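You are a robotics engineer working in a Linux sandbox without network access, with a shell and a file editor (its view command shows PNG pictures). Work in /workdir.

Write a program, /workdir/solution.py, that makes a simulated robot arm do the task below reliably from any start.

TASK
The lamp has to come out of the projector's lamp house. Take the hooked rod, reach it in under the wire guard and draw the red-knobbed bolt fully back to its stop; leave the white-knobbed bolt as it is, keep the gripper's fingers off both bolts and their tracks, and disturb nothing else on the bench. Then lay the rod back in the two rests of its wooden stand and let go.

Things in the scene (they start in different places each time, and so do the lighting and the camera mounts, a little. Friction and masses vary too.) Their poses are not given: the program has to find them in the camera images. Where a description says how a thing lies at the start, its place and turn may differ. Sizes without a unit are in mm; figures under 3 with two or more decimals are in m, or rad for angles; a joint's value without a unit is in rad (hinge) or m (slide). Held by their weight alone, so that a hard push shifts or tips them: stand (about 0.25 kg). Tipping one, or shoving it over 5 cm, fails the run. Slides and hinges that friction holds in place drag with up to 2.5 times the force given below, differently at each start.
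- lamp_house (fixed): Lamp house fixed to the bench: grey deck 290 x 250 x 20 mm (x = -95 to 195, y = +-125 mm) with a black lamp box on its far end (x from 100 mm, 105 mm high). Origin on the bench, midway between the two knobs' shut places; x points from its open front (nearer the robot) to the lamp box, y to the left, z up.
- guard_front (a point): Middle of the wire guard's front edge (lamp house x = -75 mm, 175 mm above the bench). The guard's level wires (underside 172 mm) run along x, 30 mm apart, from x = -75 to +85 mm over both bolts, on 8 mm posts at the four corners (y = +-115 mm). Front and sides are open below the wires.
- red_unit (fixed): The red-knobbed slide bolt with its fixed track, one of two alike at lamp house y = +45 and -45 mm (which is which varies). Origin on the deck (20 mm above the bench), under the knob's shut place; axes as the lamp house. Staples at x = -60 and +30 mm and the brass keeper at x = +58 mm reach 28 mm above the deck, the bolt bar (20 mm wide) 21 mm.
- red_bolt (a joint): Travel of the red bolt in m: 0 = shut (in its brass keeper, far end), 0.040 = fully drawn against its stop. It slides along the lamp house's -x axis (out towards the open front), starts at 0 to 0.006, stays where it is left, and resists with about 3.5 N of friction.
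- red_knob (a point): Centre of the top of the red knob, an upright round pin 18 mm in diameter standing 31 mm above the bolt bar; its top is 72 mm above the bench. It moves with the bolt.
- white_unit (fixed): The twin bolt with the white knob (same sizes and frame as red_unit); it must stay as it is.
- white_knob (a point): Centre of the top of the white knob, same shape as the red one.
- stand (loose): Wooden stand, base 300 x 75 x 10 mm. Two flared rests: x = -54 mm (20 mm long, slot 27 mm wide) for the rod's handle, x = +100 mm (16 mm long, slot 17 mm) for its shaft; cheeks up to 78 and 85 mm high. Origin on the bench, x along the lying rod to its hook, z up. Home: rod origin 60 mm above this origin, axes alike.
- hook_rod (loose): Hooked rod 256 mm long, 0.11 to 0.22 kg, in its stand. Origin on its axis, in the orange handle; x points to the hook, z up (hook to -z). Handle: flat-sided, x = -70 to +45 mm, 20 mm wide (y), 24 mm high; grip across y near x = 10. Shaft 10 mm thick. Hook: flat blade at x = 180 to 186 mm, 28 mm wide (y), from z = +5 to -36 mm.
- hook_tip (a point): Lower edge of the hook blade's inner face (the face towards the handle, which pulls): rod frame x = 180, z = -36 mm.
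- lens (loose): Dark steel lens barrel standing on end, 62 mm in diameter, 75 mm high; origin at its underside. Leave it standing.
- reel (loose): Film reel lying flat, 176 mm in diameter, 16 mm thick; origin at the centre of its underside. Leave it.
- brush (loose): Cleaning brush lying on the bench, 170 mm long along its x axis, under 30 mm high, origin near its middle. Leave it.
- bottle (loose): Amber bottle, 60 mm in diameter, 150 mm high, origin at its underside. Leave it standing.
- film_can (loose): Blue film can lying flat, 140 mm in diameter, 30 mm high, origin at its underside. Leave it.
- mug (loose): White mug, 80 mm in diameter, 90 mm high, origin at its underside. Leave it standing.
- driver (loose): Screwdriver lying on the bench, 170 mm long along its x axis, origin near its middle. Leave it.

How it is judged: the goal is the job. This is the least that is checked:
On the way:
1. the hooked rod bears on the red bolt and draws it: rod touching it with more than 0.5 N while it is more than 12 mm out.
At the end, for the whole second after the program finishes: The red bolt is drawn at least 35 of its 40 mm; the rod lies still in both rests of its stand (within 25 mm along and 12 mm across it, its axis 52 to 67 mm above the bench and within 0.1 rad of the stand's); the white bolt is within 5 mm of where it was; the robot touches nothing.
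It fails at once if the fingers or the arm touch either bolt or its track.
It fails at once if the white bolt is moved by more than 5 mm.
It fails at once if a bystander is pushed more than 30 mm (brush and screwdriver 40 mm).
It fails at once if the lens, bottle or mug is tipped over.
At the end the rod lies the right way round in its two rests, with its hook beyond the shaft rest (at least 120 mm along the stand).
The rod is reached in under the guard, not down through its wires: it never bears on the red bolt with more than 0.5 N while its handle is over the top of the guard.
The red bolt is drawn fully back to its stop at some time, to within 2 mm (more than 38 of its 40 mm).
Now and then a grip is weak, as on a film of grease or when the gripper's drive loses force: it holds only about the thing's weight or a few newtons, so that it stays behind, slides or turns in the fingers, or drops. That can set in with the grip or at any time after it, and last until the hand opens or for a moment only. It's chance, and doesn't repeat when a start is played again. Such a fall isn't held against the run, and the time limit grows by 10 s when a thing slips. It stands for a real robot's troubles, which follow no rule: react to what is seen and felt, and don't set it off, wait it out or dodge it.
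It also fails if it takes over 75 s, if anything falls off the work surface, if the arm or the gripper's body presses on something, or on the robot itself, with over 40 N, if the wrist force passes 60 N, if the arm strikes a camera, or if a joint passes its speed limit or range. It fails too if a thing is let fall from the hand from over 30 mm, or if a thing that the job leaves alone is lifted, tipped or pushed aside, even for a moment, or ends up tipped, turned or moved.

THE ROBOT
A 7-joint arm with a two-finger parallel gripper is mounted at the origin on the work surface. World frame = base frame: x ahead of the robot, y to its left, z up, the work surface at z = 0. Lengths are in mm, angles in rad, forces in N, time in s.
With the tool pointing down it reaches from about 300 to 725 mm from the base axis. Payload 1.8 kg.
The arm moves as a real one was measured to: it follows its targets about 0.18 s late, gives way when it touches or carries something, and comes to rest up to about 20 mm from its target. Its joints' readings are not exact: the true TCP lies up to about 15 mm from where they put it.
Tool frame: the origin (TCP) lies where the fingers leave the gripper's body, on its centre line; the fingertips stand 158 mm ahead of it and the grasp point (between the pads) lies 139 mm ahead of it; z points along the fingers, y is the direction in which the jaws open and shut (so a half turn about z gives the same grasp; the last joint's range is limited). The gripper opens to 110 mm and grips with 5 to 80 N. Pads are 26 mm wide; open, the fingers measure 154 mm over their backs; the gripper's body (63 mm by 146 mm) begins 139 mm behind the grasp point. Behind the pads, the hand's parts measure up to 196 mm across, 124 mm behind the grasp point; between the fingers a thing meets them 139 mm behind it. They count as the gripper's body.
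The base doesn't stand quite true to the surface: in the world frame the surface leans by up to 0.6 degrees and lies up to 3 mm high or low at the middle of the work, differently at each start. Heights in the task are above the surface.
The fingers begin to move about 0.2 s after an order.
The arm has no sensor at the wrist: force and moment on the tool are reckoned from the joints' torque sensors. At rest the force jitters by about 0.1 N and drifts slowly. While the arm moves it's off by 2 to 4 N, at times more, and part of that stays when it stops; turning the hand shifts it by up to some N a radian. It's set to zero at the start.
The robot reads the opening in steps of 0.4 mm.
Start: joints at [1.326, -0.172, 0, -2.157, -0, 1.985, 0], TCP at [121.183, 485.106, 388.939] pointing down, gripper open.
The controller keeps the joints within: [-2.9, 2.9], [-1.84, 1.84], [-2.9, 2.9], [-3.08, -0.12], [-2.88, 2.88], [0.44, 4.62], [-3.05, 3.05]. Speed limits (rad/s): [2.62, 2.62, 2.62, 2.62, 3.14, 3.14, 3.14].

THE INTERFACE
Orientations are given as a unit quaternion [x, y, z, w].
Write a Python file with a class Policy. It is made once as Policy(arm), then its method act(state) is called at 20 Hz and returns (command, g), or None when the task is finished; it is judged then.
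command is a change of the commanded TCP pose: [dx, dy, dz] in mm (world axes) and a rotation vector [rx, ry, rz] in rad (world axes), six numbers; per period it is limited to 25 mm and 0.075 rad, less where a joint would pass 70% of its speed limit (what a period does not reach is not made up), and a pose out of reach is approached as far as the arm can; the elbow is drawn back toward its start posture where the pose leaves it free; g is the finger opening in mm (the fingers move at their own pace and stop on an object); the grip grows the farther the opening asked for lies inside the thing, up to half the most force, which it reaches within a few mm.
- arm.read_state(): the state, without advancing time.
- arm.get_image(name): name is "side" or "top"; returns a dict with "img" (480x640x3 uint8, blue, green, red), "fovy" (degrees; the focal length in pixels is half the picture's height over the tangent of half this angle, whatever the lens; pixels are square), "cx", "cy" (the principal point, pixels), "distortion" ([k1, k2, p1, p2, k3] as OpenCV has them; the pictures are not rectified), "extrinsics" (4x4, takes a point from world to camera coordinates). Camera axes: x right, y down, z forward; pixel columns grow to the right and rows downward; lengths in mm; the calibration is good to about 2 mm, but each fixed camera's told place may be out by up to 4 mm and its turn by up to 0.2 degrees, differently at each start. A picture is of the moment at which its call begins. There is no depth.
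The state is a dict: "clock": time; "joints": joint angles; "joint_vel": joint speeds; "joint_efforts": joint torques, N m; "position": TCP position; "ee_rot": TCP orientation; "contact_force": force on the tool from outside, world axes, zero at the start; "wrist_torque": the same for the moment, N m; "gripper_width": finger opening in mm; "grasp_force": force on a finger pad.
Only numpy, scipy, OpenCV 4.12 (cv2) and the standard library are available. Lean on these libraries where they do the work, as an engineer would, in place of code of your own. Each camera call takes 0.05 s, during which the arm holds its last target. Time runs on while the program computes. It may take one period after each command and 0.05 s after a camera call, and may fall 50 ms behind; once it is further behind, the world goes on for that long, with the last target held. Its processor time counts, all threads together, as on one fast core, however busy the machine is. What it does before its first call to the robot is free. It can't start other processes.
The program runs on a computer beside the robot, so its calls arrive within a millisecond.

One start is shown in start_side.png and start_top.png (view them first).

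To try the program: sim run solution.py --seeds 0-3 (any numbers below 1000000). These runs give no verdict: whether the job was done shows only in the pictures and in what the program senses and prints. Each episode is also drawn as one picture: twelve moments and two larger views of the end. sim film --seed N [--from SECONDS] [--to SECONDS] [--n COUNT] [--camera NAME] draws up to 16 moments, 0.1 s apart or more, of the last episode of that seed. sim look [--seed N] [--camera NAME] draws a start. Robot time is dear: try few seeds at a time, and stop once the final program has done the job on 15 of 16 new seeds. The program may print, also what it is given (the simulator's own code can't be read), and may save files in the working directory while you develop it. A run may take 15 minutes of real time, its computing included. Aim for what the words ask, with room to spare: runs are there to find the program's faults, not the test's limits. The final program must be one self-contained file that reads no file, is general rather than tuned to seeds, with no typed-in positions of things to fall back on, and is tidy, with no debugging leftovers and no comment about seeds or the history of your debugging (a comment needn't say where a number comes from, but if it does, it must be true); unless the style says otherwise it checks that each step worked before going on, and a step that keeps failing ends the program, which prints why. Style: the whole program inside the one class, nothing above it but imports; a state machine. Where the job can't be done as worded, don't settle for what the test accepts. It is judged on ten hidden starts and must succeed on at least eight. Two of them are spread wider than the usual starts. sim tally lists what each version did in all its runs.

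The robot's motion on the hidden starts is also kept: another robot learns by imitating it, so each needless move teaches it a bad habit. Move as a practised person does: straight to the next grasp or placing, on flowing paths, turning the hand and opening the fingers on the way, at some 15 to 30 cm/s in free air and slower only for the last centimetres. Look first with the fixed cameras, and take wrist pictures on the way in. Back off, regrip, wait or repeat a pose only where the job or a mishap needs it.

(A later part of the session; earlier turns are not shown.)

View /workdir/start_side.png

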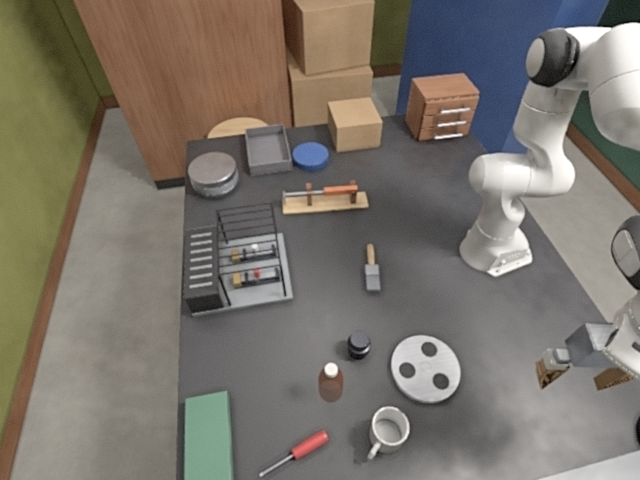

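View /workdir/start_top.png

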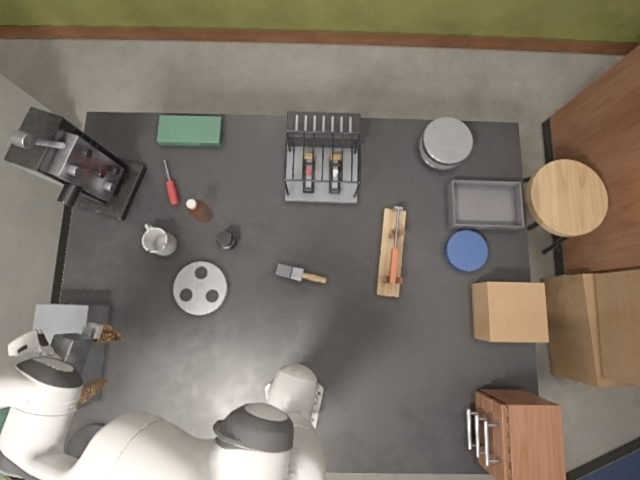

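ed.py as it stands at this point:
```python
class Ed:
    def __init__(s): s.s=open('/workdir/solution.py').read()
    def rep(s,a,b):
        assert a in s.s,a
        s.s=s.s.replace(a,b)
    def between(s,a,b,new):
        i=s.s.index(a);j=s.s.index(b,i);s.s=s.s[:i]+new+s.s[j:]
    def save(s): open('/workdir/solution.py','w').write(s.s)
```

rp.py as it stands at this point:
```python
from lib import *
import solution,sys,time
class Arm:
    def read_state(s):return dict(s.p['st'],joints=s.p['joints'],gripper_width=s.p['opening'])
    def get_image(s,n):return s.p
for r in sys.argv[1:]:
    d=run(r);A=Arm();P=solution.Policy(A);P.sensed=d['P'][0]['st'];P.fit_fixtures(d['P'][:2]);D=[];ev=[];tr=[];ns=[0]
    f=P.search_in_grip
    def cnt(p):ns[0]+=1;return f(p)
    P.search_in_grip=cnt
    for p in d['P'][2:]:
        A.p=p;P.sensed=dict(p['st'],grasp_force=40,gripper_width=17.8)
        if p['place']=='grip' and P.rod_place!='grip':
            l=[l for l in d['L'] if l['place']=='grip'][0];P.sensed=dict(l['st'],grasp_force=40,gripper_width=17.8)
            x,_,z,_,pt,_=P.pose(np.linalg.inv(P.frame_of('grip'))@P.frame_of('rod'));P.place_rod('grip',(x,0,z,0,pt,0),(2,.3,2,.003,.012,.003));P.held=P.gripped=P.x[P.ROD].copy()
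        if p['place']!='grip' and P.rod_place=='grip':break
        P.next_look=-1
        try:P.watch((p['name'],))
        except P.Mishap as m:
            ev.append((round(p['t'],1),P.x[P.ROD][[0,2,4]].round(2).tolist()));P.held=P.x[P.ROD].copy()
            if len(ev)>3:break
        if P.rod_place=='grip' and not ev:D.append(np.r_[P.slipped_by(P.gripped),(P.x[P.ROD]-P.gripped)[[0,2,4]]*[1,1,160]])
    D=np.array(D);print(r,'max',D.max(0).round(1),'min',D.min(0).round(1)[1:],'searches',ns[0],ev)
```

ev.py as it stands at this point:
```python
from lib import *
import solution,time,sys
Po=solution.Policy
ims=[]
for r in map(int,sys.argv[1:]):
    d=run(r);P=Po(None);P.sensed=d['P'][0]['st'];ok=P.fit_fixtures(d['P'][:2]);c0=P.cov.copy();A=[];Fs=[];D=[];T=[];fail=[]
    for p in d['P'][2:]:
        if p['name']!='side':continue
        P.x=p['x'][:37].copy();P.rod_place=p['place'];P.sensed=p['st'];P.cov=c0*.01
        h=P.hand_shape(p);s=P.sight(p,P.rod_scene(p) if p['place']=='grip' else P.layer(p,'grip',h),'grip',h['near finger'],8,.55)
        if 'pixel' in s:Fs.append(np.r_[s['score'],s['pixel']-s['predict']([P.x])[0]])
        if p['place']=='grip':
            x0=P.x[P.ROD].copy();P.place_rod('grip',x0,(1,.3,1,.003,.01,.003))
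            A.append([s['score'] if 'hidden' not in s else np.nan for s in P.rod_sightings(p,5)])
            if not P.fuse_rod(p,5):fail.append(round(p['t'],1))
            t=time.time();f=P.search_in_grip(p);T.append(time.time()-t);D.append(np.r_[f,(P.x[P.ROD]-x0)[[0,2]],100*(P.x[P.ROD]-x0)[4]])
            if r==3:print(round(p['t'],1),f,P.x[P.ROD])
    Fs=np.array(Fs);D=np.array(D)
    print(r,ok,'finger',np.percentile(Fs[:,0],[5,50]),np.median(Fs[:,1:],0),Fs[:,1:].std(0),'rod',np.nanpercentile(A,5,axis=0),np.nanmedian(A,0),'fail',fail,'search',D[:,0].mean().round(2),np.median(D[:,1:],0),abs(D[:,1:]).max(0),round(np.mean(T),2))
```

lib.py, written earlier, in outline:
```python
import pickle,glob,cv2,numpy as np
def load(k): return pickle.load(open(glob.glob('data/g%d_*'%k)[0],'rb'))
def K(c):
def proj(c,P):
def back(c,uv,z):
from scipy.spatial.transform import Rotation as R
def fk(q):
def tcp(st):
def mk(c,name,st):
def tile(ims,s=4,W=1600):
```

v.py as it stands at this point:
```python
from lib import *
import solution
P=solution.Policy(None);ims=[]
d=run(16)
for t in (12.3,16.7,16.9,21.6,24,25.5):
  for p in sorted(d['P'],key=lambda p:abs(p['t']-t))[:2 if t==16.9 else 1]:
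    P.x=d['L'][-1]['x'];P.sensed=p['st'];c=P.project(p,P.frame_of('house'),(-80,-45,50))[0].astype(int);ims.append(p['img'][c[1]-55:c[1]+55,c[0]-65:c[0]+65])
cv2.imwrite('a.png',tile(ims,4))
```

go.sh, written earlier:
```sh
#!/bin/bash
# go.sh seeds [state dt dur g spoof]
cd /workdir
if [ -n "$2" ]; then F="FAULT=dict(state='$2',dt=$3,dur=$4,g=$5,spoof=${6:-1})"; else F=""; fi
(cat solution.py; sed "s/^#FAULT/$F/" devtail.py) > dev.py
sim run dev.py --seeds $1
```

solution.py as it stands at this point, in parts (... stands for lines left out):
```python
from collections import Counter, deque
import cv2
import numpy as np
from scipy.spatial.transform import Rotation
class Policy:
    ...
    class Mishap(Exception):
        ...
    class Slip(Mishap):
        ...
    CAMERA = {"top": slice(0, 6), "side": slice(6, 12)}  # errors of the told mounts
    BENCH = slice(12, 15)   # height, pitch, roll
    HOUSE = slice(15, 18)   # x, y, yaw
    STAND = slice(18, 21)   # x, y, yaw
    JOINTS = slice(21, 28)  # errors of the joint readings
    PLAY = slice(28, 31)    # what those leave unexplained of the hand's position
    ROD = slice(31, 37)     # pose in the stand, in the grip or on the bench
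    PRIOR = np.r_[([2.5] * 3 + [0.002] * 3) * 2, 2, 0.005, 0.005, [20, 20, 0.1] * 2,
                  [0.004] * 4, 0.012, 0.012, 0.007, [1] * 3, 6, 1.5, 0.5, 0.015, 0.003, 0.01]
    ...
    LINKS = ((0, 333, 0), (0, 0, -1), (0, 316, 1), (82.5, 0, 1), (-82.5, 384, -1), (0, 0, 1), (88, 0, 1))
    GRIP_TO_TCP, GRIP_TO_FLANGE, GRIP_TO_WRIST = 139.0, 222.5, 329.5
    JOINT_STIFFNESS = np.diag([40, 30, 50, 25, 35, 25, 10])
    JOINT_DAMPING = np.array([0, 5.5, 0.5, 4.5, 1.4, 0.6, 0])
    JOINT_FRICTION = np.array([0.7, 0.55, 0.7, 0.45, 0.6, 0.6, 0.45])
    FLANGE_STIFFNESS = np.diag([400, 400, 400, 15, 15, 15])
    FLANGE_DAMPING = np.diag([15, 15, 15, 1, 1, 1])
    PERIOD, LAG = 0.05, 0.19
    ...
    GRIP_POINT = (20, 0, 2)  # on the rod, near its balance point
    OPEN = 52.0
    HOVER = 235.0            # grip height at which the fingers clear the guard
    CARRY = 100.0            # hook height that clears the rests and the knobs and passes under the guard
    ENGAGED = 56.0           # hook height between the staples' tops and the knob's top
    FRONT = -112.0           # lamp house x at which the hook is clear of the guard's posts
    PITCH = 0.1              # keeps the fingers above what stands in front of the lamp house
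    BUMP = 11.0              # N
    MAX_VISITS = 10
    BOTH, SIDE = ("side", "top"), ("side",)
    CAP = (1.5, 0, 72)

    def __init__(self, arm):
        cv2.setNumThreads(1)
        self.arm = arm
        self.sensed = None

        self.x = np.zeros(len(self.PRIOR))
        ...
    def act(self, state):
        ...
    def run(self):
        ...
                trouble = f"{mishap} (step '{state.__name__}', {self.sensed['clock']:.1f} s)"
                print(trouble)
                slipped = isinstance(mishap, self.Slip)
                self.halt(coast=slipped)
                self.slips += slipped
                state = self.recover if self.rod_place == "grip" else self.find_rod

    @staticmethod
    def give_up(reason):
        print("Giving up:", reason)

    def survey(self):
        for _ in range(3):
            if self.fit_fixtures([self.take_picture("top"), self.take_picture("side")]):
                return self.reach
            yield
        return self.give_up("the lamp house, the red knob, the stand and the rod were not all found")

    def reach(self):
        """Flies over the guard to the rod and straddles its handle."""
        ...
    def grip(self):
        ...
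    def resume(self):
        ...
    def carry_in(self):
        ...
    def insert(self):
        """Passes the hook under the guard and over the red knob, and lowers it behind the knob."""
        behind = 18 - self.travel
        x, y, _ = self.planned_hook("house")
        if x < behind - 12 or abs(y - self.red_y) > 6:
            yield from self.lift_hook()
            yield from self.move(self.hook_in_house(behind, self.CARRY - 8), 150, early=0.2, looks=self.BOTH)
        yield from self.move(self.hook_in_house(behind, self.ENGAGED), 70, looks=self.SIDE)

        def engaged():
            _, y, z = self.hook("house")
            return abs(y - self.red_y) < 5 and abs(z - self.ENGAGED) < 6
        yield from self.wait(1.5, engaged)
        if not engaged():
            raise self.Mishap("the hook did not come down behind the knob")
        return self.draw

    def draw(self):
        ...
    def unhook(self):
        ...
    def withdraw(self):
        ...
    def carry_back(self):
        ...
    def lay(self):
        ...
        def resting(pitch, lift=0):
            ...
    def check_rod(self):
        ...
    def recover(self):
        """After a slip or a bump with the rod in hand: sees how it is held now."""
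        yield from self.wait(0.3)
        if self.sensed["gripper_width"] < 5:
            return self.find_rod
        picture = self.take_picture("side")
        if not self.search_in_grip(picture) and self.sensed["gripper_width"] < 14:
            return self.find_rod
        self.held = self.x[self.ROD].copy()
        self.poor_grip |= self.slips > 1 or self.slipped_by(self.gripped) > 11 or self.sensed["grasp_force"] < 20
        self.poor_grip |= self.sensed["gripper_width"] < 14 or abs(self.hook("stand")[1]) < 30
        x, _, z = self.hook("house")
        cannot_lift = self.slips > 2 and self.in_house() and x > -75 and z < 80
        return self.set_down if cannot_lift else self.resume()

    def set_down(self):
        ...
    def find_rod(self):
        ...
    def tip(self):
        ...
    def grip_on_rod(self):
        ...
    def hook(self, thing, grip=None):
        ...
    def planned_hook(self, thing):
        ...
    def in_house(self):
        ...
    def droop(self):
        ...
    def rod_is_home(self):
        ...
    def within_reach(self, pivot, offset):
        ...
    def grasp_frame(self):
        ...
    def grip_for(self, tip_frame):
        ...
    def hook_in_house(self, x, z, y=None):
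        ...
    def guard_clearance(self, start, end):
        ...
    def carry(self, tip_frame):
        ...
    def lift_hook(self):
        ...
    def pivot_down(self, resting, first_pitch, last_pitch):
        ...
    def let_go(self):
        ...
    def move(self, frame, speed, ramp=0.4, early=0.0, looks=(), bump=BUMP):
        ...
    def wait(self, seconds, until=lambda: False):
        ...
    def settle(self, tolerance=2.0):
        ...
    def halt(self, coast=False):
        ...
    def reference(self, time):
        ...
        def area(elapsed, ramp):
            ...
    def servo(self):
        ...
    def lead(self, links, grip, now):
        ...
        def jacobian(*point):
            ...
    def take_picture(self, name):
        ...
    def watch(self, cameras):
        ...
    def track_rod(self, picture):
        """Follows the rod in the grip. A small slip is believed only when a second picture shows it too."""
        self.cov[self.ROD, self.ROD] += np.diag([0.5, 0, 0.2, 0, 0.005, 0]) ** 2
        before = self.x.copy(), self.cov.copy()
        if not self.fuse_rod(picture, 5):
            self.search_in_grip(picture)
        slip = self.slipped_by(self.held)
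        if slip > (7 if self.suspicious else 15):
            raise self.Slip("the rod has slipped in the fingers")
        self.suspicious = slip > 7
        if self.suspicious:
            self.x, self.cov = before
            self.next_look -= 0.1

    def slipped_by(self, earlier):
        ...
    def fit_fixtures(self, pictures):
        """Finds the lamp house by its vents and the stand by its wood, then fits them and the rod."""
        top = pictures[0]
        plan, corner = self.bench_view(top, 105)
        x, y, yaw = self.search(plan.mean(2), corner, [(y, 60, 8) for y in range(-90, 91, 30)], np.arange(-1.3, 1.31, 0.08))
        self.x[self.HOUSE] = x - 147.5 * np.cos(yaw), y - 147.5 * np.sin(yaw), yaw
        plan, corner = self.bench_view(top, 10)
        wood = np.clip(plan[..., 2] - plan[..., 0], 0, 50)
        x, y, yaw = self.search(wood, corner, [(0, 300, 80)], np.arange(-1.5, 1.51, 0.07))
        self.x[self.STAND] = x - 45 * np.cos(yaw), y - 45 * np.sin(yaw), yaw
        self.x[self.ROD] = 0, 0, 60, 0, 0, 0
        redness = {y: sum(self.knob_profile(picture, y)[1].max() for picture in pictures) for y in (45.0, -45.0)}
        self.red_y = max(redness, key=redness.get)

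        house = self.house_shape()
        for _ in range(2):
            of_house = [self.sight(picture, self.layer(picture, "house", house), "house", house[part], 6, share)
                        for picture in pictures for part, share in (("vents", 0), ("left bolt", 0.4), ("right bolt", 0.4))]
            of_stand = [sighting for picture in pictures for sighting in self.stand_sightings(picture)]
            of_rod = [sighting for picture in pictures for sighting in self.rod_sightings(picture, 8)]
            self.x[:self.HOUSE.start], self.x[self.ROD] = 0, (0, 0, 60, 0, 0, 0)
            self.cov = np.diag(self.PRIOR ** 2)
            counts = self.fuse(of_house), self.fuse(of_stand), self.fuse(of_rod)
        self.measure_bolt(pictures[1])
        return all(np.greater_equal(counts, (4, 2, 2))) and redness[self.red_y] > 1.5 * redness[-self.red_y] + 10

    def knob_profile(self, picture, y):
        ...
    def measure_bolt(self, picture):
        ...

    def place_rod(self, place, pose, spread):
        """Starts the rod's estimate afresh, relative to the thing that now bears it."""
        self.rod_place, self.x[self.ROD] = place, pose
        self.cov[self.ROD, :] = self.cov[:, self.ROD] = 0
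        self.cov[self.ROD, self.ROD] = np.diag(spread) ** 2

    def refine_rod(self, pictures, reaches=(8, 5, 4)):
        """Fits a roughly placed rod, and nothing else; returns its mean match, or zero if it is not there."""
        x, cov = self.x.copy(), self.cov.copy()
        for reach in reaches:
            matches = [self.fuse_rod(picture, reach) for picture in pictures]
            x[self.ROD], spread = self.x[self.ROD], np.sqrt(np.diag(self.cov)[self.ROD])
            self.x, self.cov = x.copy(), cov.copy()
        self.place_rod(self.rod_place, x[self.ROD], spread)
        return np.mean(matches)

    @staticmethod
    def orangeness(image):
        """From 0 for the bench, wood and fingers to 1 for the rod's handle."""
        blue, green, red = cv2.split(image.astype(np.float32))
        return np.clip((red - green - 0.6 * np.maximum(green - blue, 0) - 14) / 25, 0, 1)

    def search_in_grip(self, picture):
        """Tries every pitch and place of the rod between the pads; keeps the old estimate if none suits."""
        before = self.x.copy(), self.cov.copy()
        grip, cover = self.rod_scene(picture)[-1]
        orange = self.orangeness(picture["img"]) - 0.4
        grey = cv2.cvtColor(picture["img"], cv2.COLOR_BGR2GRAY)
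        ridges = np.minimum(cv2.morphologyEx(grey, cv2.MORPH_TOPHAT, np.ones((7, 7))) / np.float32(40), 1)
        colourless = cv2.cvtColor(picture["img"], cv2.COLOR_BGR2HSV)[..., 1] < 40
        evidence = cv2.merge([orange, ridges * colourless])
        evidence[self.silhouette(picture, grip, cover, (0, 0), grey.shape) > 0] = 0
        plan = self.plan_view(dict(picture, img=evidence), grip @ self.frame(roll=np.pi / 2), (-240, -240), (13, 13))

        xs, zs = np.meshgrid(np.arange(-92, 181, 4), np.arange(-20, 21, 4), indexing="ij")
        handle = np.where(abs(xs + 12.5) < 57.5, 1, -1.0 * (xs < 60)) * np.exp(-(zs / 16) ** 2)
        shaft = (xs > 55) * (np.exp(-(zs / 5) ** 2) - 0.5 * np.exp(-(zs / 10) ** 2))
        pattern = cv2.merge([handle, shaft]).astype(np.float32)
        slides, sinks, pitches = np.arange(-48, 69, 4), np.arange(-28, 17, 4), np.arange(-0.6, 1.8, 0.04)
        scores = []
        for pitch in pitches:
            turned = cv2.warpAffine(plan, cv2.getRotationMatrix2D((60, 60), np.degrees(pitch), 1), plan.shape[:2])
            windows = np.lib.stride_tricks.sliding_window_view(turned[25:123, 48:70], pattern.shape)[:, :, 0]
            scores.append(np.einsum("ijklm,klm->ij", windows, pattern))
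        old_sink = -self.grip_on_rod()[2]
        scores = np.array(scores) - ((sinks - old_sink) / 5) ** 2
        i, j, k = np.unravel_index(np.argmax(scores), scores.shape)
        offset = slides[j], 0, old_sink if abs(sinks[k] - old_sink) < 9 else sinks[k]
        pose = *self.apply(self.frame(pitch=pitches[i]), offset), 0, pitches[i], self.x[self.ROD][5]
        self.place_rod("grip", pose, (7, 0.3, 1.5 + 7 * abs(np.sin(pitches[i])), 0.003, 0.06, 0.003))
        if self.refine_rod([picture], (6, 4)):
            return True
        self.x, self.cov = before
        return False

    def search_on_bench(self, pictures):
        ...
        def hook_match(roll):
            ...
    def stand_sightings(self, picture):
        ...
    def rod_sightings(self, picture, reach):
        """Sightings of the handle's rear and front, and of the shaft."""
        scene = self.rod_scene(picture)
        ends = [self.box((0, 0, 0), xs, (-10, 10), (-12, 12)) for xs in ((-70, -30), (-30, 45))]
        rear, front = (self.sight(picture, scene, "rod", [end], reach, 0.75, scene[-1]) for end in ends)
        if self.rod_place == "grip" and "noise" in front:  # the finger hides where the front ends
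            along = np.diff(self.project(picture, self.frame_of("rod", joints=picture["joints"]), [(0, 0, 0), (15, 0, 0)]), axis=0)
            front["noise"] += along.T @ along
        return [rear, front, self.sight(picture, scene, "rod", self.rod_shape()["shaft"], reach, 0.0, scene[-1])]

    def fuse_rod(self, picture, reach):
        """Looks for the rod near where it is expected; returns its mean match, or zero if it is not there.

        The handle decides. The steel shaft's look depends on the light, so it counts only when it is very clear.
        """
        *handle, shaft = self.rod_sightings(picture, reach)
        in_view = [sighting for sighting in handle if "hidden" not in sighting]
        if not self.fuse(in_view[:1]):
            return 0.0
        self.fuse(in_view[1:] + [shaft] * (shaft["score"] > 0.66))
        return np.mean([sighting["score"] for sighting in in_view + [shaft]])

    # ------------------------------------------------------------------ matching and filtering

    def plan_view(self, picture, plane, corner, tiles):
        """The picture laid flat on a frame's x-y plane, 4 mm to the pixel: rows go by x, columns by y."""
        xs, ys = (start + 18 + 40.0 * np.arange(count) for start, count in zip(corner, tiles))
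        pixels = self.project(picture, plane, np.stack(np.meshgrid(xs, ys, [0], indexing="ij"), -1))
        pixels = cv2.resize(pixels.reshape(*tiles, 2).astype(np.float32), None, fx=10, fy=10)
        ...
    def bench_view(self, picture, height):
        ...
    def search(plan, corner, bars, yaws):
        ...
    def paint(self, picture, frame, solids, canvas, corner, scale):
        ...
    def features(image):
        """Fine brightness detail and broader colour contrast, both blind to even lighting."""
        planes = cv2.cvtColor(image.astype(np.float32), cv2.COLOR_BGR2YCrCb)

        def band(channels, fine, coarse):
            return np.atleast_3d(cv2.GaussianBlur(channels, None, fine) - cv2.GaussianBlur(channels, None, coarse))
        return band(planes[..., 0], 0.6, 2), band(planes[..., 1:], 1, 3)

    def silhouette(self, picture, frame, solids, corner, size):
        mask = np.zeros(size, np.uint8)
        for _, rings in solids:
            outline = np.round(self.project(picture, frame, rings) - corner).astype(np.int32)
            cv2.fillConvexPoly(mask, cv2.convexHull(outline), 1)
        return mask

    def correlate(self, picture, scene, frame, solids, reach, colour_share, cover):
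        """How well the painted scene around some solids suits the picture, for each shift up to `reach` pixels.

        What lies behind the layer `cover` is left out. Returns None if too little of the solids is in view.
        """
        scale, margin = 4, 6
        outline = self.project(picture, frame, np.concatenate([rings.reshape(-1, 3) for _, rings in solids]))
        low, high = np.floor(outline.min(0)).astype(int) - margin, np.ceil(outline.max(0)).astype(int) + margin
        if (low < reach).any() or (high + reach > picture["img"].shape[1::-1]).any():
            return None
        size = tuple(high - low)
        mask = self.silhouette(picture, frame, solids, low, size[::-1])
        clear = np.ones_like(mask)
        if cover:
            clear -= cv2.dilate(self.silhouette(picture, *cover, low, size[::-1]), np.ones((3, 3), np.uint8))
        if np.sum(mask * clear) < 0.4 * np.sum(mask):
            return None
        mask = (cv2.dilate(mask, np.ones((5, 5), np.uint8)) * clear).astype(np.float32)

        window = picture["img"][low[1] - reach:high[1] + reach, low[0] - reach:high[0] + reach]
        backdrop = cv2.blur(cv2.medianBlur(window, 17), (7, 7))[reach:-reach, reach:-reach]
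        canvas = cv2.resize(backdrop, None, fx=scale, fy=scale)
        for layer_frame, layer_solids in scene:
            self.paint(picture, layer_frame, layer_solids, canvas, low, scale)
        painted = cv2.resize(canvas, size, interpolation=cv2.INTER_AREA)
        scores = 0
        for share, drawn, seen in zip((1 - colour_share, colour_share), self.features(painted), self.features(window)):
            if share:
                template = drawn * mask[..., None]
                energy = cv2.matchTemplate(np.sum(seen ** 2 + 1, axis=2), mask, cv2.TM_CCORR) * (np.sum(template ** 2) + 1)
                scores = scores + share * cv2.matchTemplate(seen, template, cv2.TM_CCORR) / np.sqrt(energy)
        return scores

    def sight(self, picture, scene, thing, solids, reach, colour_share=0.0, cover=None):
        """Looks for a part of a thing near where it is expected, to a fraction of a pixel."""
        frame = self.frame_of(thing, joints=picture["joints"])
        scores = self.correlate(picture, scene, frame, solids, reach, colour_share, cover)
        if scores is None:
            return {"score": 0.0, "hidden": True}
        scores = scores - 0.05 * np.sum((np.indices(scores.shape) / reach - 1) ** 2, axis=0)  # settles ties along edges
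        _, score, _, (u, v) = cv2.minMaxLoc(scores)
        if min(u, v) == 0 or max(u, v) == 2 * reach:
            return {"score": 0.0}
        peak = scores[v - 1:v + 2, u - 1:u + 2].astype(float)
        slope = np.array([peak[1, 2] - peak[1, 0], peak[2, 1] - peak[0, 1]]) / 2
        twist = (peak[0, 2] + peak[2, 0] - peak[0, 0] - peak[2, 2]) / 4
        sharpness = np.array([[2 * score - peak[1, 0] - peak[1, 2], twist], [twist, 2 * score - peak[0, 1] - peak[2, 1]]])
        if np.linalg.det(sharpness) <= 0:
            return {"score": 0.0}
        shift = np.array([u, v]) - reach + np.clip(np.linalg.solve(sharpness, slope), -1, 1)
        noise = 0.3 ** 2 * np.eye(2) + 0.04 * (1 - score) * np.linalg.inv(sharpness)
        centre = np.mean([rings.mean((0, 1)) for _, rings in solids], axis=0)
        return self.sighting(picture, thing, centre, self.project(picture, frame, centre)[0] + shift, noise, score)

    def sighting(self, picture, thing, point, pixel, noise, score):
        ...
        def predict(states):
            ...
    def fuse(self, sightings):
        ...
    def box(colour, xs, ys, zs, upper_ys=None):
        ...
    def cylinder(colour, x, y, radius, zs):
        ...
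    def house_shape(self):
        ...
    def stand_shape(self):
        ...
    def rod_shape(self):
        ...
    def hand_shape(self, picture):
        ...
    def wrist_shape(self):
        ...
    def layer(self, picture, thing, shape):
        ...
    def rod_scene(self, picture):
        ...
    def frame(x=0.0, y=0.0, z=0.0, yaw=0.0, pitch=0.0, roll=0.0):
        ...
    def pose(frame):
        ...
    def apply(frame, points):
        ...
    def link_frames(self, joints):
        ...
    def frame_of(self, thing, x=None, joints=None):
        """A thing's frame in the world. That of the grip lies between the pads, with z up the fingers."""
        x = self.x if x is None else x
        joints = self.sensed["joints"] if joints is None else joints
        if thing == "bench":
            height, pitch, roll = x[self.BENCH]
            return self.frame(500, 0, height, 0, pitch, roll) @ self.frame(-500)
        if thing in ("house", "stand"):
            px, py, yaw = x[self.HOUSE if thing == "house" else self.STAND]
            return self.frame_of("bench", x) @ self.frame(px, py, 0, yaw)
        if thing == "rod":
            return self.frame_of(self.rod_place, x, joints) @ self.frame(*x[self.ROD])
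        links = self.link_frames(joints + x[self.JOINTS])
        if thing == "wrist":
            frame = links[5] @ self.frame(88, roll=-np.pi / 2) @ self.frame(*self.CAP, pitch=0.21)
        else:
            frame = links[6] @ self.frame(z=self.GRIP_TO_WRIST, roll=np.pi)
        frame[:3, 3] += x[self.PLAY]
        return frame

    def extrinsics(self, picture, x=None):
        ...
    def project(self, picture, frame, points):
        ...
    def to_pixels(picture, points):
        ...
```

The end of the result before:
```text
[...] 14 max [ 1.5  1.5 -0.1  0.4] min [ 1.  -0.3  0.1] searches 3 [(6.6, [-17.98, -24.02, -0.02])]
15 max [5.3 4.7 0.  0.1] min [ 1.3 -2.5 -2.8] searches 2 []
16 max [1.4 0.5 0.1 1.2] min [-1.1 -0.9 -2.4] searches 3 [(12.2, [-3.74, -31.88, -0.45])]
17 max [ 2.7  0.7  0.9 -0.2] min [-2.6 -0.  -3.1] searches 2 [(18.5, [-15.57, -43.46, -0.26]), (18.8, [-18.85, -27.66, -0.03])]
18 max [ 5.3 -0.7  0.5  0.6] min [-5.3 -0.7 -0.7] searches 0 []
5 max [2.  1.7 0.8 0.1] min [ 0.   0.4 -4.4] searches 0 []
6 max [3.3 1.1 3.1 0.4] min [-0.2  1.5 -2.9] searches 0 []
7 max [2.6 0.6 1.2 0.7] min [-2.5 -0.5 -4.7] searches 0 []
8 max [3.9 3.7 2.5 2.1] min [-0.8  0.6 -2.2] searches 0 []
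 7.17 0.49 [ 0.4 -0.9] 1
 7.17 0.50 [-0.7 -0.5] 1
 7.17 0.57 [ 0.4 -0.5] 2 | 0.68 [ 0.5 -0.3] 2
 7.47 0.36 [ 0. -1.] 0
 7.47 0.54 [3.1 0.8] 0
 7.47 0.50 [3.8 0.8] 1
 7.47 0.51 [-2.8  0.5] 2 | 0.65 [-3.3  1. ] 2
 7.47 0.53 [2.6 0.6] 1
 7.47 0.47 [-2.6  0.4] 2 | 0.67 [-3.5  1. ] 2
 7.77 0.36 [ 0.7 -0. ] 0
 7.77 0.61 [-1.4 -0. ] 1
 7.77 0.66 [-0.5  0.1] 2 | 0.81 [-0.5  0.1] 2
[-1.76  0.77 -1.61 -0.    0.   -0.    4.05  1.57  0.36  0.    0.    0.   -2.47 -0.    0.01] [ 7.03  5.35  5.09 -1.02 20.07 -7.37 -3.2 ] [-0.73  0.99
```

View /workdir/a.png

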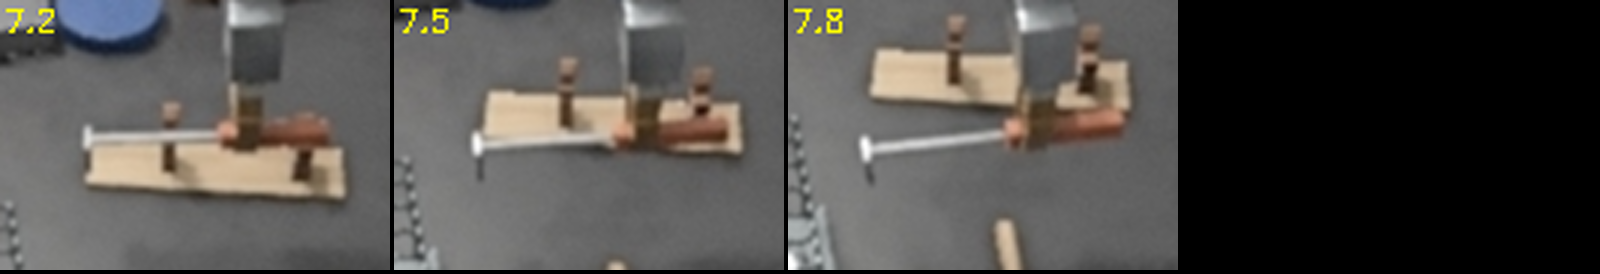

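```bash
cd /workdir; python3 - <<'E'
from ed import *
e=Ed()
e.between("    @staticmethod\n    def features","    def silhouette",'''    @staticmethod
    def feature(image, weights, blurs):
        """A mix of the colour channels, band-passed so that even lighting drops out."""
        mix = image.astype(np.float32) @ np.float32(weights)
        return cv2.GaussianBlur(mix, None, blurs[0]) - cv2.GaussianBlur(mix, None, blurs[1])

''')
e.between("        scores = 0\n","        return scores",'''        scores = 0
        for share, weights, blurs in cues:
            template, seen = self.feature(painted, weights, blurs) * mask, self.feature(window, weights, blurs)
            energy = cv2.matchTemplate(seen ** 2 + 3, mask, cv2.TM_CCORR) * (np.sum(template ** 2) + 1)
            scores = scores + share * cv2.matchTemplate(seen, template, cv2.TM_CCORR) / np.sqrt(energy)
''')
e.rep("reach, colour_share, cover)","reach, cues, cover)");e.rep("reach, colour_share=0.0, cover=None","reach, cues=PLAIN, cover=None")
e.rep('''house[part], 6, share)
                        for picture in pictures for part, share in (("vents", 0), ("left bolt", 0.4), ("right bolt", 0.4))]''','''house[part], 6, cues)
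                        for picture in pictures
                        for part, cues in (("vents", self.PLAIN), ("left bolt", self.WARM), ("right bolt", self.WARM))]''')
e.rep("8, 0.5)","8, self.WARM)");e.rep("8, 0.55)","8, self.WARM)");e.rep("reach, 0.75,","reach, self.ORANGE,");e.rep("reach, 0.0, scene[-1]","reach, cover=scene[-1]")
e.rep('''    CAP = (1.5, 0, 72)
''','''
    # What a match goes by: (share, weights of blue, green and red, fine and coarse blur in pixels).
    BRIGHTNESS = ((0.11, 0.59, 0.3), (0.6, 2))
    PLAIN = ((1.0, *BRIGHTNESS),)
    WARM = ((0.5, *BRIGHTNESS), (0.5, (-1, 0, 1), (1, 3)))            # wood, brass and the amber fingers
    ORANGE = ((0.15, *BRIGHTNESS), (0.85, (0.7, -1.7, 1), (1, 3)))    # the handle, against those
''')
e.rep("self.frame(*self.CAP, pitch=0.21)","self.frame(1.5, 0, 72, pitch=0.21)  # its dark cap")
e.rep("slip > (7 if","slip > (8 if");e.rep("slip > 7","slip > 8");e.rep("behind = 18","behind = 19");e.rep("self.slipped_by(self.gripped) > 11","self.slipped_by(self.gripped) > 12")
e.save()
E
sed -i 's/,8,.55)/,8,P.WARM)/' ev.py
for r in "0 1 2 3" "5 6 7 8" "12 13 14 15" "16 17 18"; do python3 rp.py $r > "rp_$r.txt" & done; wait; cat rp_*.txt; for r in "1 2" "6 8" "7 18" "0 5"; do python3 ev.py $r > "ew_$r.txt" & done; wait; cat ew_*.txt; sed -n '1,8p' cal.py > sv.py; python3 sv.py
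```

```text
0 max [ 2.1  1.   2.5 -0.2] min [-0.2  0.9 -3.5] searches 0 []
1 max [ 2.9 -0.1  1.7  0.9] min [-2.6  0.7 -1. ] searches 0 []
2 max [ 2.8 -0.5  1.6  0.8] min [-2.8  0.5 -3.2] searches 0 []
3 max [ 3.3 -0.2  2.5  1.5] min [-0.8  1.4  0.2] searches 6 [(7.4, [-14.5, 0.61, 0.28]), (12.0, [-21.57, -5.77, -0.17]), (13.9, [-21.82, -2.1, -0.09]), (15.2, [-21.15, 1.68, 0.0])]
12 max [3.6 0.2 1.6 4.2] min [-1.5  0.5  0. ] searches 5 [(12.5, [-12.4, -4.56, -0.06]), (14.6, [-8.23, -8.38, 0.54]), (15.5, [-7.89, -13.12, 0.97]), (16.1, [-8.35, -4.49, 1.19])]
13 max [2.9 0.7 2.4 1.2] min [0.2 0.9 0.2] searches 3 [(7.7, [-19.91, -12.27, -0.55])]
14 max [1.1 0.6 0.9 0.4] min [0.1 0.7 0.2] searches 2 [(6.6, [-17.99, -23.29, -0.02]), (6.8, [-29.71, -38.78, -0.46])]
15 max [5.3 4.5 0.3 0.4] min [ 1.  -2.4 -3.1] searches 0 []
16 max [2.6 0.3 2.4 1.7] min [-1.5  0.9 -1.9] searches 3 [(12.2, [1.14, -30.43, -0.43])]
17 max [ 2.2  0.7  1.5 -0.3] min [-2.2  0.5 -3. ] searches 2 [(18.5, [-17.64, -42.72, -0.22]), (18.8, [-20.81, -26.48, -0.03])]
18 max [ 5.1 -0.6  0.8  0.8] min [-5.1 -0.7 -0.8] searches 0 []
5 max [1.8 1.6 1.  0.1] min [-0.1  0.4 -4.3] searches 0 []
6 max [3.5 1.2 3.2 0.5] min [-0.5  1.8 -2.3] searches 0 []
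7 max [ 3.6 -0.1  1.5  0.4] min [-1.3 -1.  -6.3] searches 0 []
8 max [4.1 3.7 2.9 2.9] min [-1.1  0.2 -2. ] searches 4 [(18.9, [-22.49, -12.84, -0.18]), (19.3, [-22.03, -1.07, -0.0])]
0 True finger [0.61 0.67] [-0.31 -0.03] [0.85 0.3 ] rod [0.73 0.77 0.64] [0.82 0.8  0.8 ] fail [] search 1.0 [0.24 0.31 0.62] [2.33 1.85 3.28] 0.26
5 True finger [0.53 0.59] [-0.14 -0.01] [0.69 0.13] rod [0.68 0.62 0.43] [0.74 0.74 0.72] fail [] search 1.0 [-0.12  0.39  0.34] [2.3  0.8  1.88] 0.26
1 True finger [0.3  0.46] [-0.4  -0.14] [1.23 0.54] rod [0.74 0.66 0.25] [0.77 0.69 0.42] fail [] search 1.0 [-0.74  0.24  0.08] [2.95 1.43 2.33] 0.25
2 True finger [0.43 0.55] [-0.19 -0.06] [1.07 0.33] rod [0.76 0.68 0.67] [0.83 0.72 0.79] fail [] search 1.0 [-0.31 -0.04 -0.68] [1.36 1.33 4.25] 0.22
6 True finger [0.47 0.6 ] [0.07 0.11] [0.84 0.3 ] rod [0.73 0.69 0.  ] [0.83 0.72 0.36] fail [] search 1.0 [-0.97 -0.63 -1.63] [2.6  2.06 5.96] 0.25
8 True finger [0.42 0.54] [-0.28  0.02] [0.71 0.27] rod [0.25 0.51 0.38] [0.69 0.63 0.6 ] fail [18.9, 19.3, 19.6] search 0.96 [-0.99 -0.82 -1.56] [ 3.31 12.31 19.68] 0.25
7 True finger [0.5  0.57] [-0.03 -0.06] [0.84 0.28] rod [0.73 0.67 0.61] [0.8  0.72 0.8 ] fail [] search 1.0 [-0.3  -0.34  0.29] [2.21 1.41 3.02] 0.24
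18 True finger [0.5  0.61] [-0.31 -0.05] [1.02 0.2 ] rod [0.69 0.69 0.  ] [0.76 0.74 0.46] fail [] search 1.0 [ 0.04 -0.65  1.83] [3.05 2.32 8.93] 0.25
0 True 1.02 [677.8  -96.69  -0.67] [ 371.39 -375.99   -0.37] [ 0.24 -0.37 59.91] -45.0 2.3
1 True 1.09 [610.23 -23.05   0.38] [ 340.88 -269.14   -0.41] [-0.98  0.22 59.84] -45.0 5.5
2 True 1.13 [604.05   1.65  -0.48] [ 421.84 -355.39   -0.33] [-2.67 -0.01 59.85] -45.0 5.3
3 True 1.1 [605.98 -32.16  -0.02] [ 432.03 -345.16   -0.19] [-2.47  0.06 59.91] -45.0 3.7
4 True 1.14 [675.57 -52.68   0.12] [ 429.25 -207.27   -0.42] [ 3.24  0.69 60.04] -45.0 5.6
5 True 1.17 [636.57  99.47   0.12] [ 425.27 -224.87   -0.2 ] [-2.78 -0.14 59.85] 45.0 5.9
6 True 1.16 [567.55   1.75   0.25] [ 384.2  -292.67   -0.12] [-0.19 -0.21 59.95] 45.0 6.3
7 True 1.05 [585.39  49.85  -0.3 ] [ 335.82 -273.52   -0.22] [ 4.76 -0.37 59.86] -45.0 2.8
8 True 1.01 [610.46 128.9   -0.12] [ 426.96 -328.7    -0.23] [ 1.1  -0.31 60.07] 45.0 1.1
9 True 0.99 [ 588.62 -118.3     0.25] [ 383.65 -278.83   -0.37] [ 3.25 -0.04 59.91] 45.0 4.7
10 True 1.0 [655.86  45.52  -0.4 ] [ 440.3  -330.1    -0.44] [ 5.02 -0.32 59.94] -45.0 5.6
11 True 0.98 [554.92   4.14   0.12] [ 357.09 -251.27   -0.13] [ 0.23  0.08 60.04] 45.0 1.6
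12 True 1.11 [617.57  -0.14   0.11] [ 436.35 -309.78   -0.38] [-2.6  -0.36 60.01] -45.0 2.5
13 True 0.82 [684.31  22.44   0.23] [ 449.41 -260.52   -0.13] [ 0.46  0.29 59.88] -45.0 2.6
```

```bash
cd /workdir; cat > v.py <<'E'
from lib import *
import solution
Po=solution.Policy;ims=[]
for r,ts in((8,(18.6,18.9,19.3,19.6,19.9)),(3,(7.4,8,8.5,9.4)),(12,(12.5,14.6,15.5,16.3,20)),(13,(7.7,)),(14,(6.6,))):
    d=run(r);P=Po(None)
    for t in ts:
        p=min([p for p in d['P'] if p['name']=='side'],key=lambda p:abs(p['t']-t));P.x=p['x'][:37].copy();P.rod_place='grip';P.sensed=p['st'];P.cov=np.diag(P.PRIOR**2)*.001
        f=lambda:[(round(float(s['score']),2),(s['pixel']-s['predict']([P.x])[0]).round(1).tolist() if 'pixel' in s else None) for s in P.rod_sightings(p,5)]
        print(r,t,P.x[P.ROD][[0,2,4]],f(),P.search_in_grip(p),P.x[P.ROD][[0,2,4]],[a for a,b in f()])
        u,v=P.project(p,P.frame_of('grip',joints=p['joints']),(20,0,0))[0].astype(int);ims.append(cv2.getRectSubPix(p['img'],(110,80),(float(u),float(v))))
cv2.imwrite('a.png',tile(ims,3.5))
E
python3 v.py
```

View /workdir/a.png

```text
8 18.6 [-19.36  -1.13   0.02] [(0.47, [0.8, -0.4]), (0.0, None), (0.65, [0.2, -0.1])] True [-20.84  -0.44   0.02] [0.49, 0.0, 0.67]
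8 18.9 [-19.52  -1.1    0.02] [(0.0, None), (0.46, [0.8, -0.8]), (0.67, [0.3, -0.6])] True [-21.64 -13.66  -0.17] [0.4, 0.42, 0.37]
8 19.3 [-19.6   -0.87   0.03] [(0.42, [0.9, -0.8]), (0.0, None), (0.73, [0.4, -0.9])] True [-21.39   1.27   0.01] [0.42, 0.0, 0.77]
8 19.6 [-19.78  -0.98   0.02] [(0.0, None), (0.0, None), (0.67, [0.5, -0.6])] False [-19.78  -0.98   0.02] [0.0, 0.0, 0.67]
8 19.9 [-19.91  -1.06   0.02] [(0.44, [1.0, -0.7]), (0.57, [0.8, -0.5]), (0.71, [0.3, -0.4])] True [-21.47   1.25   0.02] [0.45, 0.56, 0.78]
3 7.4 [-11.07   0.79   0.  ] [(0.68, [0.1, -3.0]), (0.61, [-0.2, -0.6]), (0.08, [-2.4, -2.7])] True [-13.95   2.73   0.27] [0.78, 0.75, 0.52]
3 8 [-11.23   2.18   0.01] [(0.67, [-0.2, -4.0]), (0.49, [-0.2, -1.7]), (0.0, None)] True [-13.34   4.92   0.37] [0.81, 0.0, 0.23]
3 8.5 [-11.38   2.17   0.01] [(0.72, [-0.3, -4.0]), (0.0, None), (0.27, [-1.2, -3.3])] True [-13.18   4.63   0.37] [0.84, 0.0, 0.15]
3 9.4 [-11.23   3.31   0.01] [(0.58, [-1.6, -1.1]), (0.0, None), (0.11, [2.5, 2.7])] False [-11.23   3.31   0.01] [0.58, 0.0, 0.11]
12 12.5 [-13.22  -4.55  -0.03] [(0.7, [-0.5, 0.4]), (0.64, [0.3, 0.6]), (0.26, [-3.5, 0.3])] True [-11.75  -6.24  -0.04] [0.73, 0.64, 0.27]
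12 14.6 [-9.98 -5.29  0.01] [(0.0, None), (0.41, [0.1, 0.8]), (0.0, None)] True [-8.47 -9.74  0.57] [0.75, 0.56, 0.29]
12 15.5 [-7.3  -9.27  0.6 ] [(0.0, None), (0.38, [1.1, 2.5]), (0.16, [2.1, 1.2])] True [ -8.14 -13.58   0.97] [0.72, 0.47, 0.32]
12 16.3 [-11.17  -5.44   1.26] [(0.85, [-0.1, 0.2]), (0.52, [-0.2, 0.3]), (0.37, [-3.9, -1.3])] True [-8.91 -5.54  1.21] [0.85, 0.53, 0.39]
12 20 [-12.85  -3.46   1.24] [(0.77, [0.2, 0.1]), (0.66, [0.2, 0.6]), (0.42, [1.8, 0.3])] True [-13.71  -3.78   1.24] [0.76, 0.66, 0.43]
13 7.7 [-20.37   0.68   0.01] [(0.0, None), (0.0, None), (0.06, [-4.0, 0.5])] True [-20.11 -12.13  -0.55] [0.55, 0.0, 0.0]
14 6.6 [-19.61  -1.59  -0.01] [(0.0, None), (0.0, None), (0.0, None)] True [-18.63 -24.81  -0.01] [0.64, 0.66, 0.56]
```

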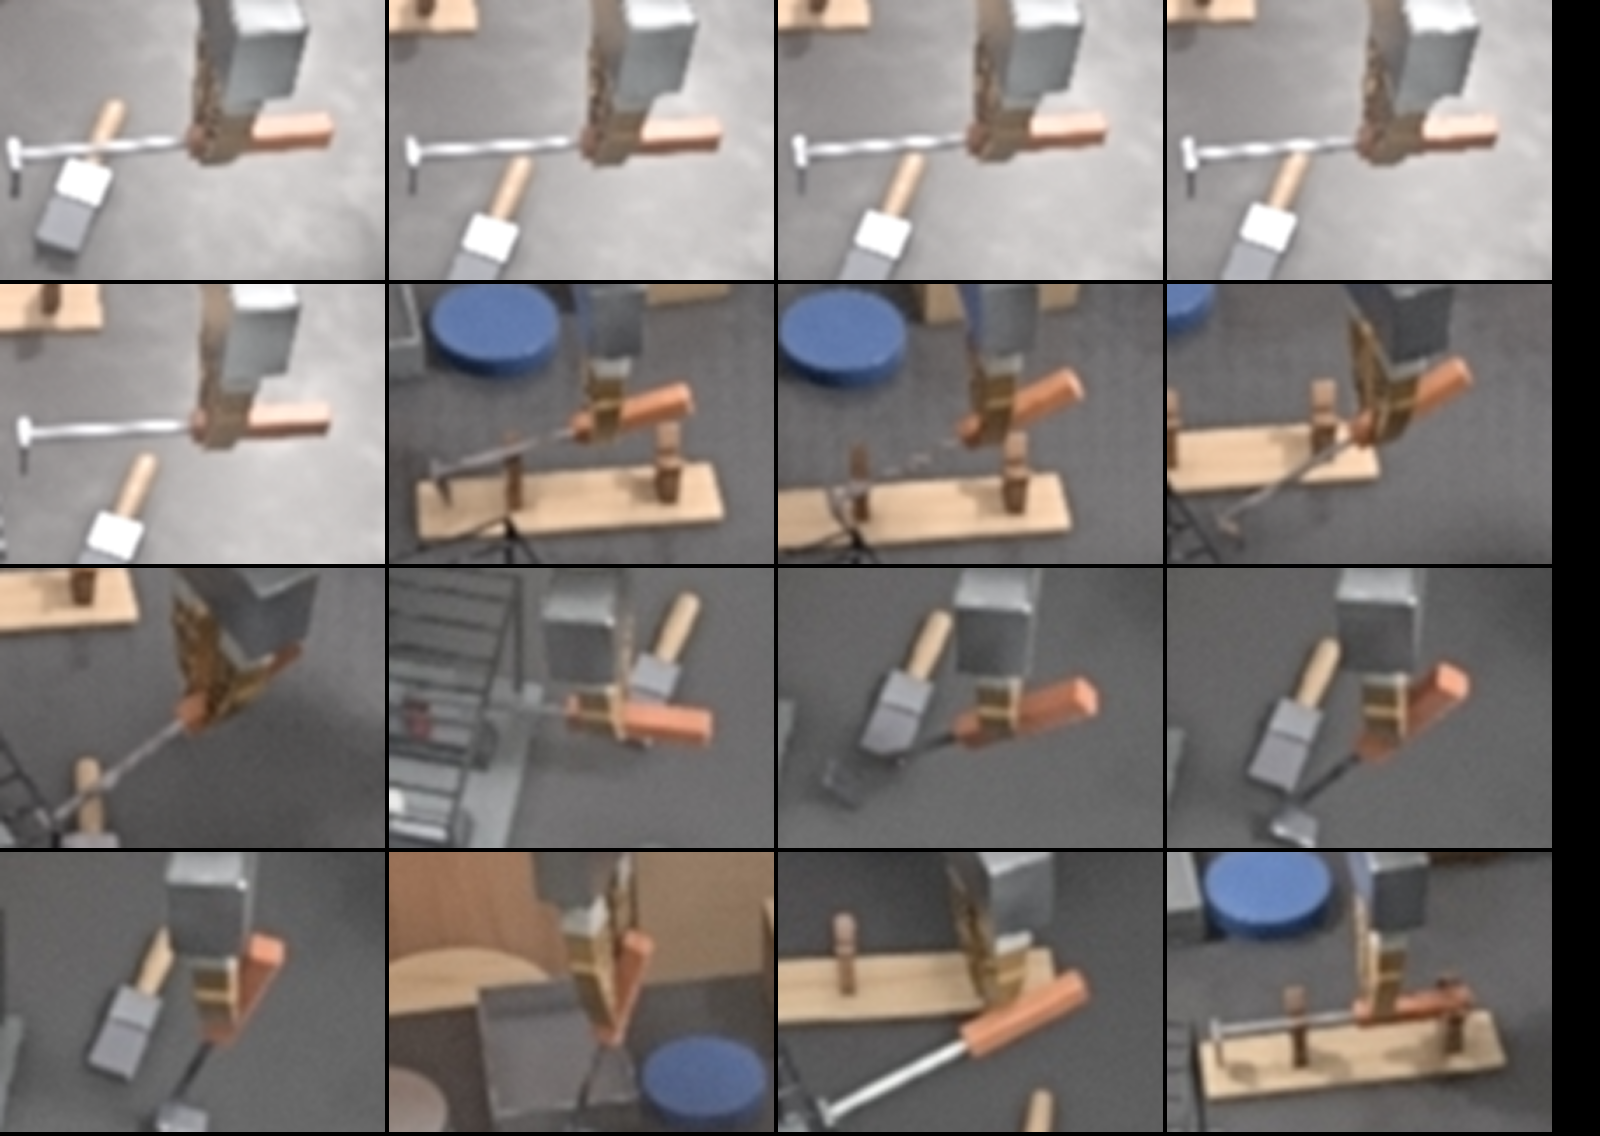

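```bash
cd /workdir; python3 - <<'E'
from ed import *
e=Ed()
e.between("    def fuse_rod","    # ------------------------------------------------------------------ matching",'''    def fuse_rod(self, picture, reach, least=0.0):
        """Looks for the rod near where it is expected; returns its mean match, or zero if it is not there.

        The handle must match by at least `least`. The steel shaft's look depends on the light, so it counts only
        when it is very clear, and it cannot show that a held rod has not slid.
        """
        *handle, shaft = self.rod_sightings(picture, reach)
        in_view = [sighting for sighting in handle if "hidden" not in sighting]
        found = bool(in_view) and in_view[0]["score"] >= least and self.fuse(in_view[:1])
        if found:
            self.fuse(in_view[1:])
        if shaft["score"] > 0.66 and (found or self.rod_place != "grip"):
            found += self.fuse([shaft])
        return np.mean([sighting["score"] for sighting in in_view + [shaft]]) if found else 0.0

''')
e.rep("reaches=(8, 5, 4)):","reaches=(8, 5, 4), least=0.0):");e.rep("self.fuse_rod(picture, reach) for","self.fuse_rod(picture, reach, least) for")
e.rep("self.refine_rod([picture], (6, 4))","self.refine_rod([picture], (6, 4), least=0.55)")
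e.save()
E
python3 rp.py 8 3 12; ./go.sh 17; ./go.sh 20-24
```

```text
8 max [4.1 3.7 2.9 2.9] min [-1.1  0.2 -2. ] searches 3 []
3 max [ 3.3 -0.2  2.5  1.5] min [-0.8  1.4  0.2] searches 6 [(7.4, [-14.5, 0.61, 0.28]), (12.0, [-21.57, -5.77, -0.17]), (13.9, [-21.82, -2.1, -0.09]), (15.2, [-21.15, 1.68, 0.0])]
12 max [3.6 0.2 1.6 4.2] min [-1.5  0.5  0. ] searches 5 [(12.5, [-12.4, -4.56, -0.06]), (14.6, [-8.23, -8.38, 0.54]), (15.5, [-7.89, -13.12, 0.97]), (16.1, [-8.35, -4.49, 1.19])]
seed 17: ran (21.24 s, 0.19 s of it while the program computed)
  peaks (forces smoothed over 0.04 s; joint_speed as a share of its limit): {'wrist_N': 13.05, 'joint_speed': 0.25}
  printed:
    0.0 survey > 0.0 reach > 5.6 grip > 5.9 carry_in > 8.7 insert > 10.7 draw[rod [-23.5   0.   -1.3] [ 0.  0. -0.] hook [11.3 44.1 55.2] tr 6.6] > 13.7 unhook[rod [-23.1   0.   -1.9] [ 0.   -0.01 -0.  ] hook [-30.6  44.2  60.1] tr 6.6] > 14.5 withdraw > 15.1 carry_back > 17.2 lay > 19.0 check_rod[rod [ 0.  0. 60.] [0. 0. 0.] hook [  71.2 -252.9   83.1] tr 44.4]
    END 19.8 drawn True travel 44.4 stand [ 1.98  0.17 59.03 -0.   -0.    0.  ] dq [ 4. -1.  5. -1. 19. -8. -8.] house [ 653.94 -154.65   -0.53] /workdir/runs/r19.pkl
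seed 17 drawn, picture: /workdir/pics/film_36_17.png
1 run
seed 20: ran (18.97 s, 0.23 s of it while the program computed)
  peaks (forces smoothed over 0.04 s; joint_speed as a share of its limit): {'wrist_N': 10.14, 'joint_speed': 0.2}
  printed:
    0.0 survey > 0.0 reach > 5.5 grip > 5.8 carry_in > 7.6 insert > 9.7 draw[rod [-22.7  -0.1   0.5] [0. 0. 0.] hook [18.3 46.4 56.1] tr 0.3] > 12.4 unhook[rod [-21.8  -0.   -0.2] [ 0.   -0.01  0.  ] hook [-30.2  45.6  61. ] tr 0.3] > 13.3 withdraw > 13.9 carry_back > 15.0 lay > 16.7 check_rod[rod [ 0.  0. 60.] [0. 0. 0.] hook [-126.6 -268.4   85.8] tr 39.2]
    END 17.6 drawn True travel 39.2 stand [ 0.19 -0.64 62.94  0.   -0.    0.  ] dq [  5.   4.   3.  -1.  17. -10.  -4.] house [640.56 -57.11   0.3 ] /workdir/runs/r20.pkl
seed 21: ran (21.75 s, 0.2 s of it while the program computed)
  peaks (forces smoothed over 0.04 s; joint_speed as a share of its limit): {'wrist_N': 13.38, 'joint_speed': 0.22}
  printed:
    0.0 survey > 0.0 reach > 5.5 grip > 5.8 carry_in > 8.7 insert > 10.8 draw[rod [-19.5  -0.1   0.2] [ 0.  0. -0.] hook [17.9 44.3 56. ] tr 0.1] > 14.1 unhook[rod [-17.2  -0.   -0.4] [ 0.   -0.01 -0.  ] hook [-30.5  47.3  62.6] tr 0.1] > 14.9 withdraw > 15.5 carry_back > 17.7 lay > 19.5 check_rod[rod [ 0.  0. 60.] [ 0.  0. -0.] hook [ -35.9 -382.1   84.4] tr 38.7]
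    END 20.4 drawn True travel 38.7 stand [-0.41 -0.91 58.85  0.   -0.    0.  ] dq [  4.   2.   5.  -1.  20. -15.  -3.] house [660.91 102.79  -0.01] /workdir/runs/r22.pkl
seed 22: ran (19.35 s, 0.2 s of it while the program computed)
  peaks (forces smoothed over 0.04 s; joint_speed as a share of its limit): {'wrist_N': 15.0, 'joint_speed': 0.24}
  printed:
    0.0 survey > 0.0 reach > 5.3 grip > 5.7 carry_in > 7.5 insert > 9.5 draw[rod [-18.2  -0.2  -0.6] [ 0.  0. -0.] hook [17.  45.  53.8] tr 2.7] > 12.8 unhook[rod [-16.7  -0.1  -0.9] [ 0.   -0.02 -0.  ] hook [-29.5  46.8  62.1] tr 2.7] > 13.7 withdraw > 14.2 carry_back > 15.3 lay > 17.1 check_rod[rod [ 0.  0. 60.] [ 0.  0. -0.] hook [-153.9 -246.8   83.3] tr 41.6]
    END 17.9 drawn True travel 41.6 stand [-0.57  0.22 58.78 -0.   -0.01 -0.  ] dq [  4.  -3.   5.  -2.  18. -14.  -9.] house [681.4    7.55   0.57] /workdir/runs/r21.pkl
seed 23: ran (22.02 s, 0.23 s of it while the program computed)
  peaks (forces smoothed over 0.04 s; joint_speed as a share of its limit): {'wrist_N': 14.82, 'joint_speed': 0.29}
  printed:
    0.0 survey > 0.0 reach > 5.4 grip > 5.8 carry_in > 8.7 insert > 10.7 draw[rod [-21.1  -0.1   0.6] [ 0. -0. -0.] hook [ 14.2 -46.1  56.9] tr 4.3] > 14.3 unhook[rod [-20.4  -0.   -1.3] [ 0.   -0.04  0.  ] hook [-52.1 -43.7  57.8] tr 4.3] > 15.2 withdraw > 15.8 carry_back > 18.0 lay > 19.8 check_rod[rod [ 0.  0. 60.] [ 0.  0. -0.] hook [ 173.9 -272.1   69.1] tr 40.5]
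    END 20.6 drawn True travel 40.5 stand [-0.67 -0.39 61.68  0.01  0.02 -0.  ] dq [ 1.  1.  7. -2. 23. -9. -1.] house [602.95  19.54  -0.34] /workdir/runs/r23.pkl
seed 24: ran (20.18 s, 0.18 s of it while the program computed)
  peaks (forces smoothed over 0.04 s; joint_speed as a share of its limit): {'wrist_N': 11.88, 'joint_speed': 0.24}
  printed:
    0.0 survey > 0.0 reach > 5.4 grip > 5.7 carry_in > 8.0 insert > 10.1 draw[rod [-21.9   0.   -3.1] [0.   0.01 0.  ] hook [ 17.2 -46.5  56.1] tr 1.1] > 13.0 unhook[rod [-22.6   0.1  -3.8] [ 0.   -0.02  0.  ] hook [-31.6 -47.3  64.7] tr 1.1] > 13.9 withdraw > 14.5 carry_back > 16.2 lay > 17.9 check_rod[rod [ 0.  0. 60.] [0. 0. 0.] hook [  34.9 -292.6   85.5] tr 41.4]
    END 18.8 drawn True travel 41.4 stand [ 0.62 -0.08 58.41 -0.    0.    0.  ] dq [ 4.  1.  4. -3. 18. -8. -7.] house [632.65 -39.96  -0.37] /workdir/runs/r24.pkl
seed 20 drawn, picture: /workdir/pics/film_41_20.png
seed 21 drawn, picture: /workdir/pics/film_41_21.png
seed 22 drawn, picture: /workdir/pics/film_41_22.png
seed 23 drawn, picture: /workdir/pics/film_41_23.png
seed 24 drawn, picture: /workdir/pics/film_41_24.png
5 run
```

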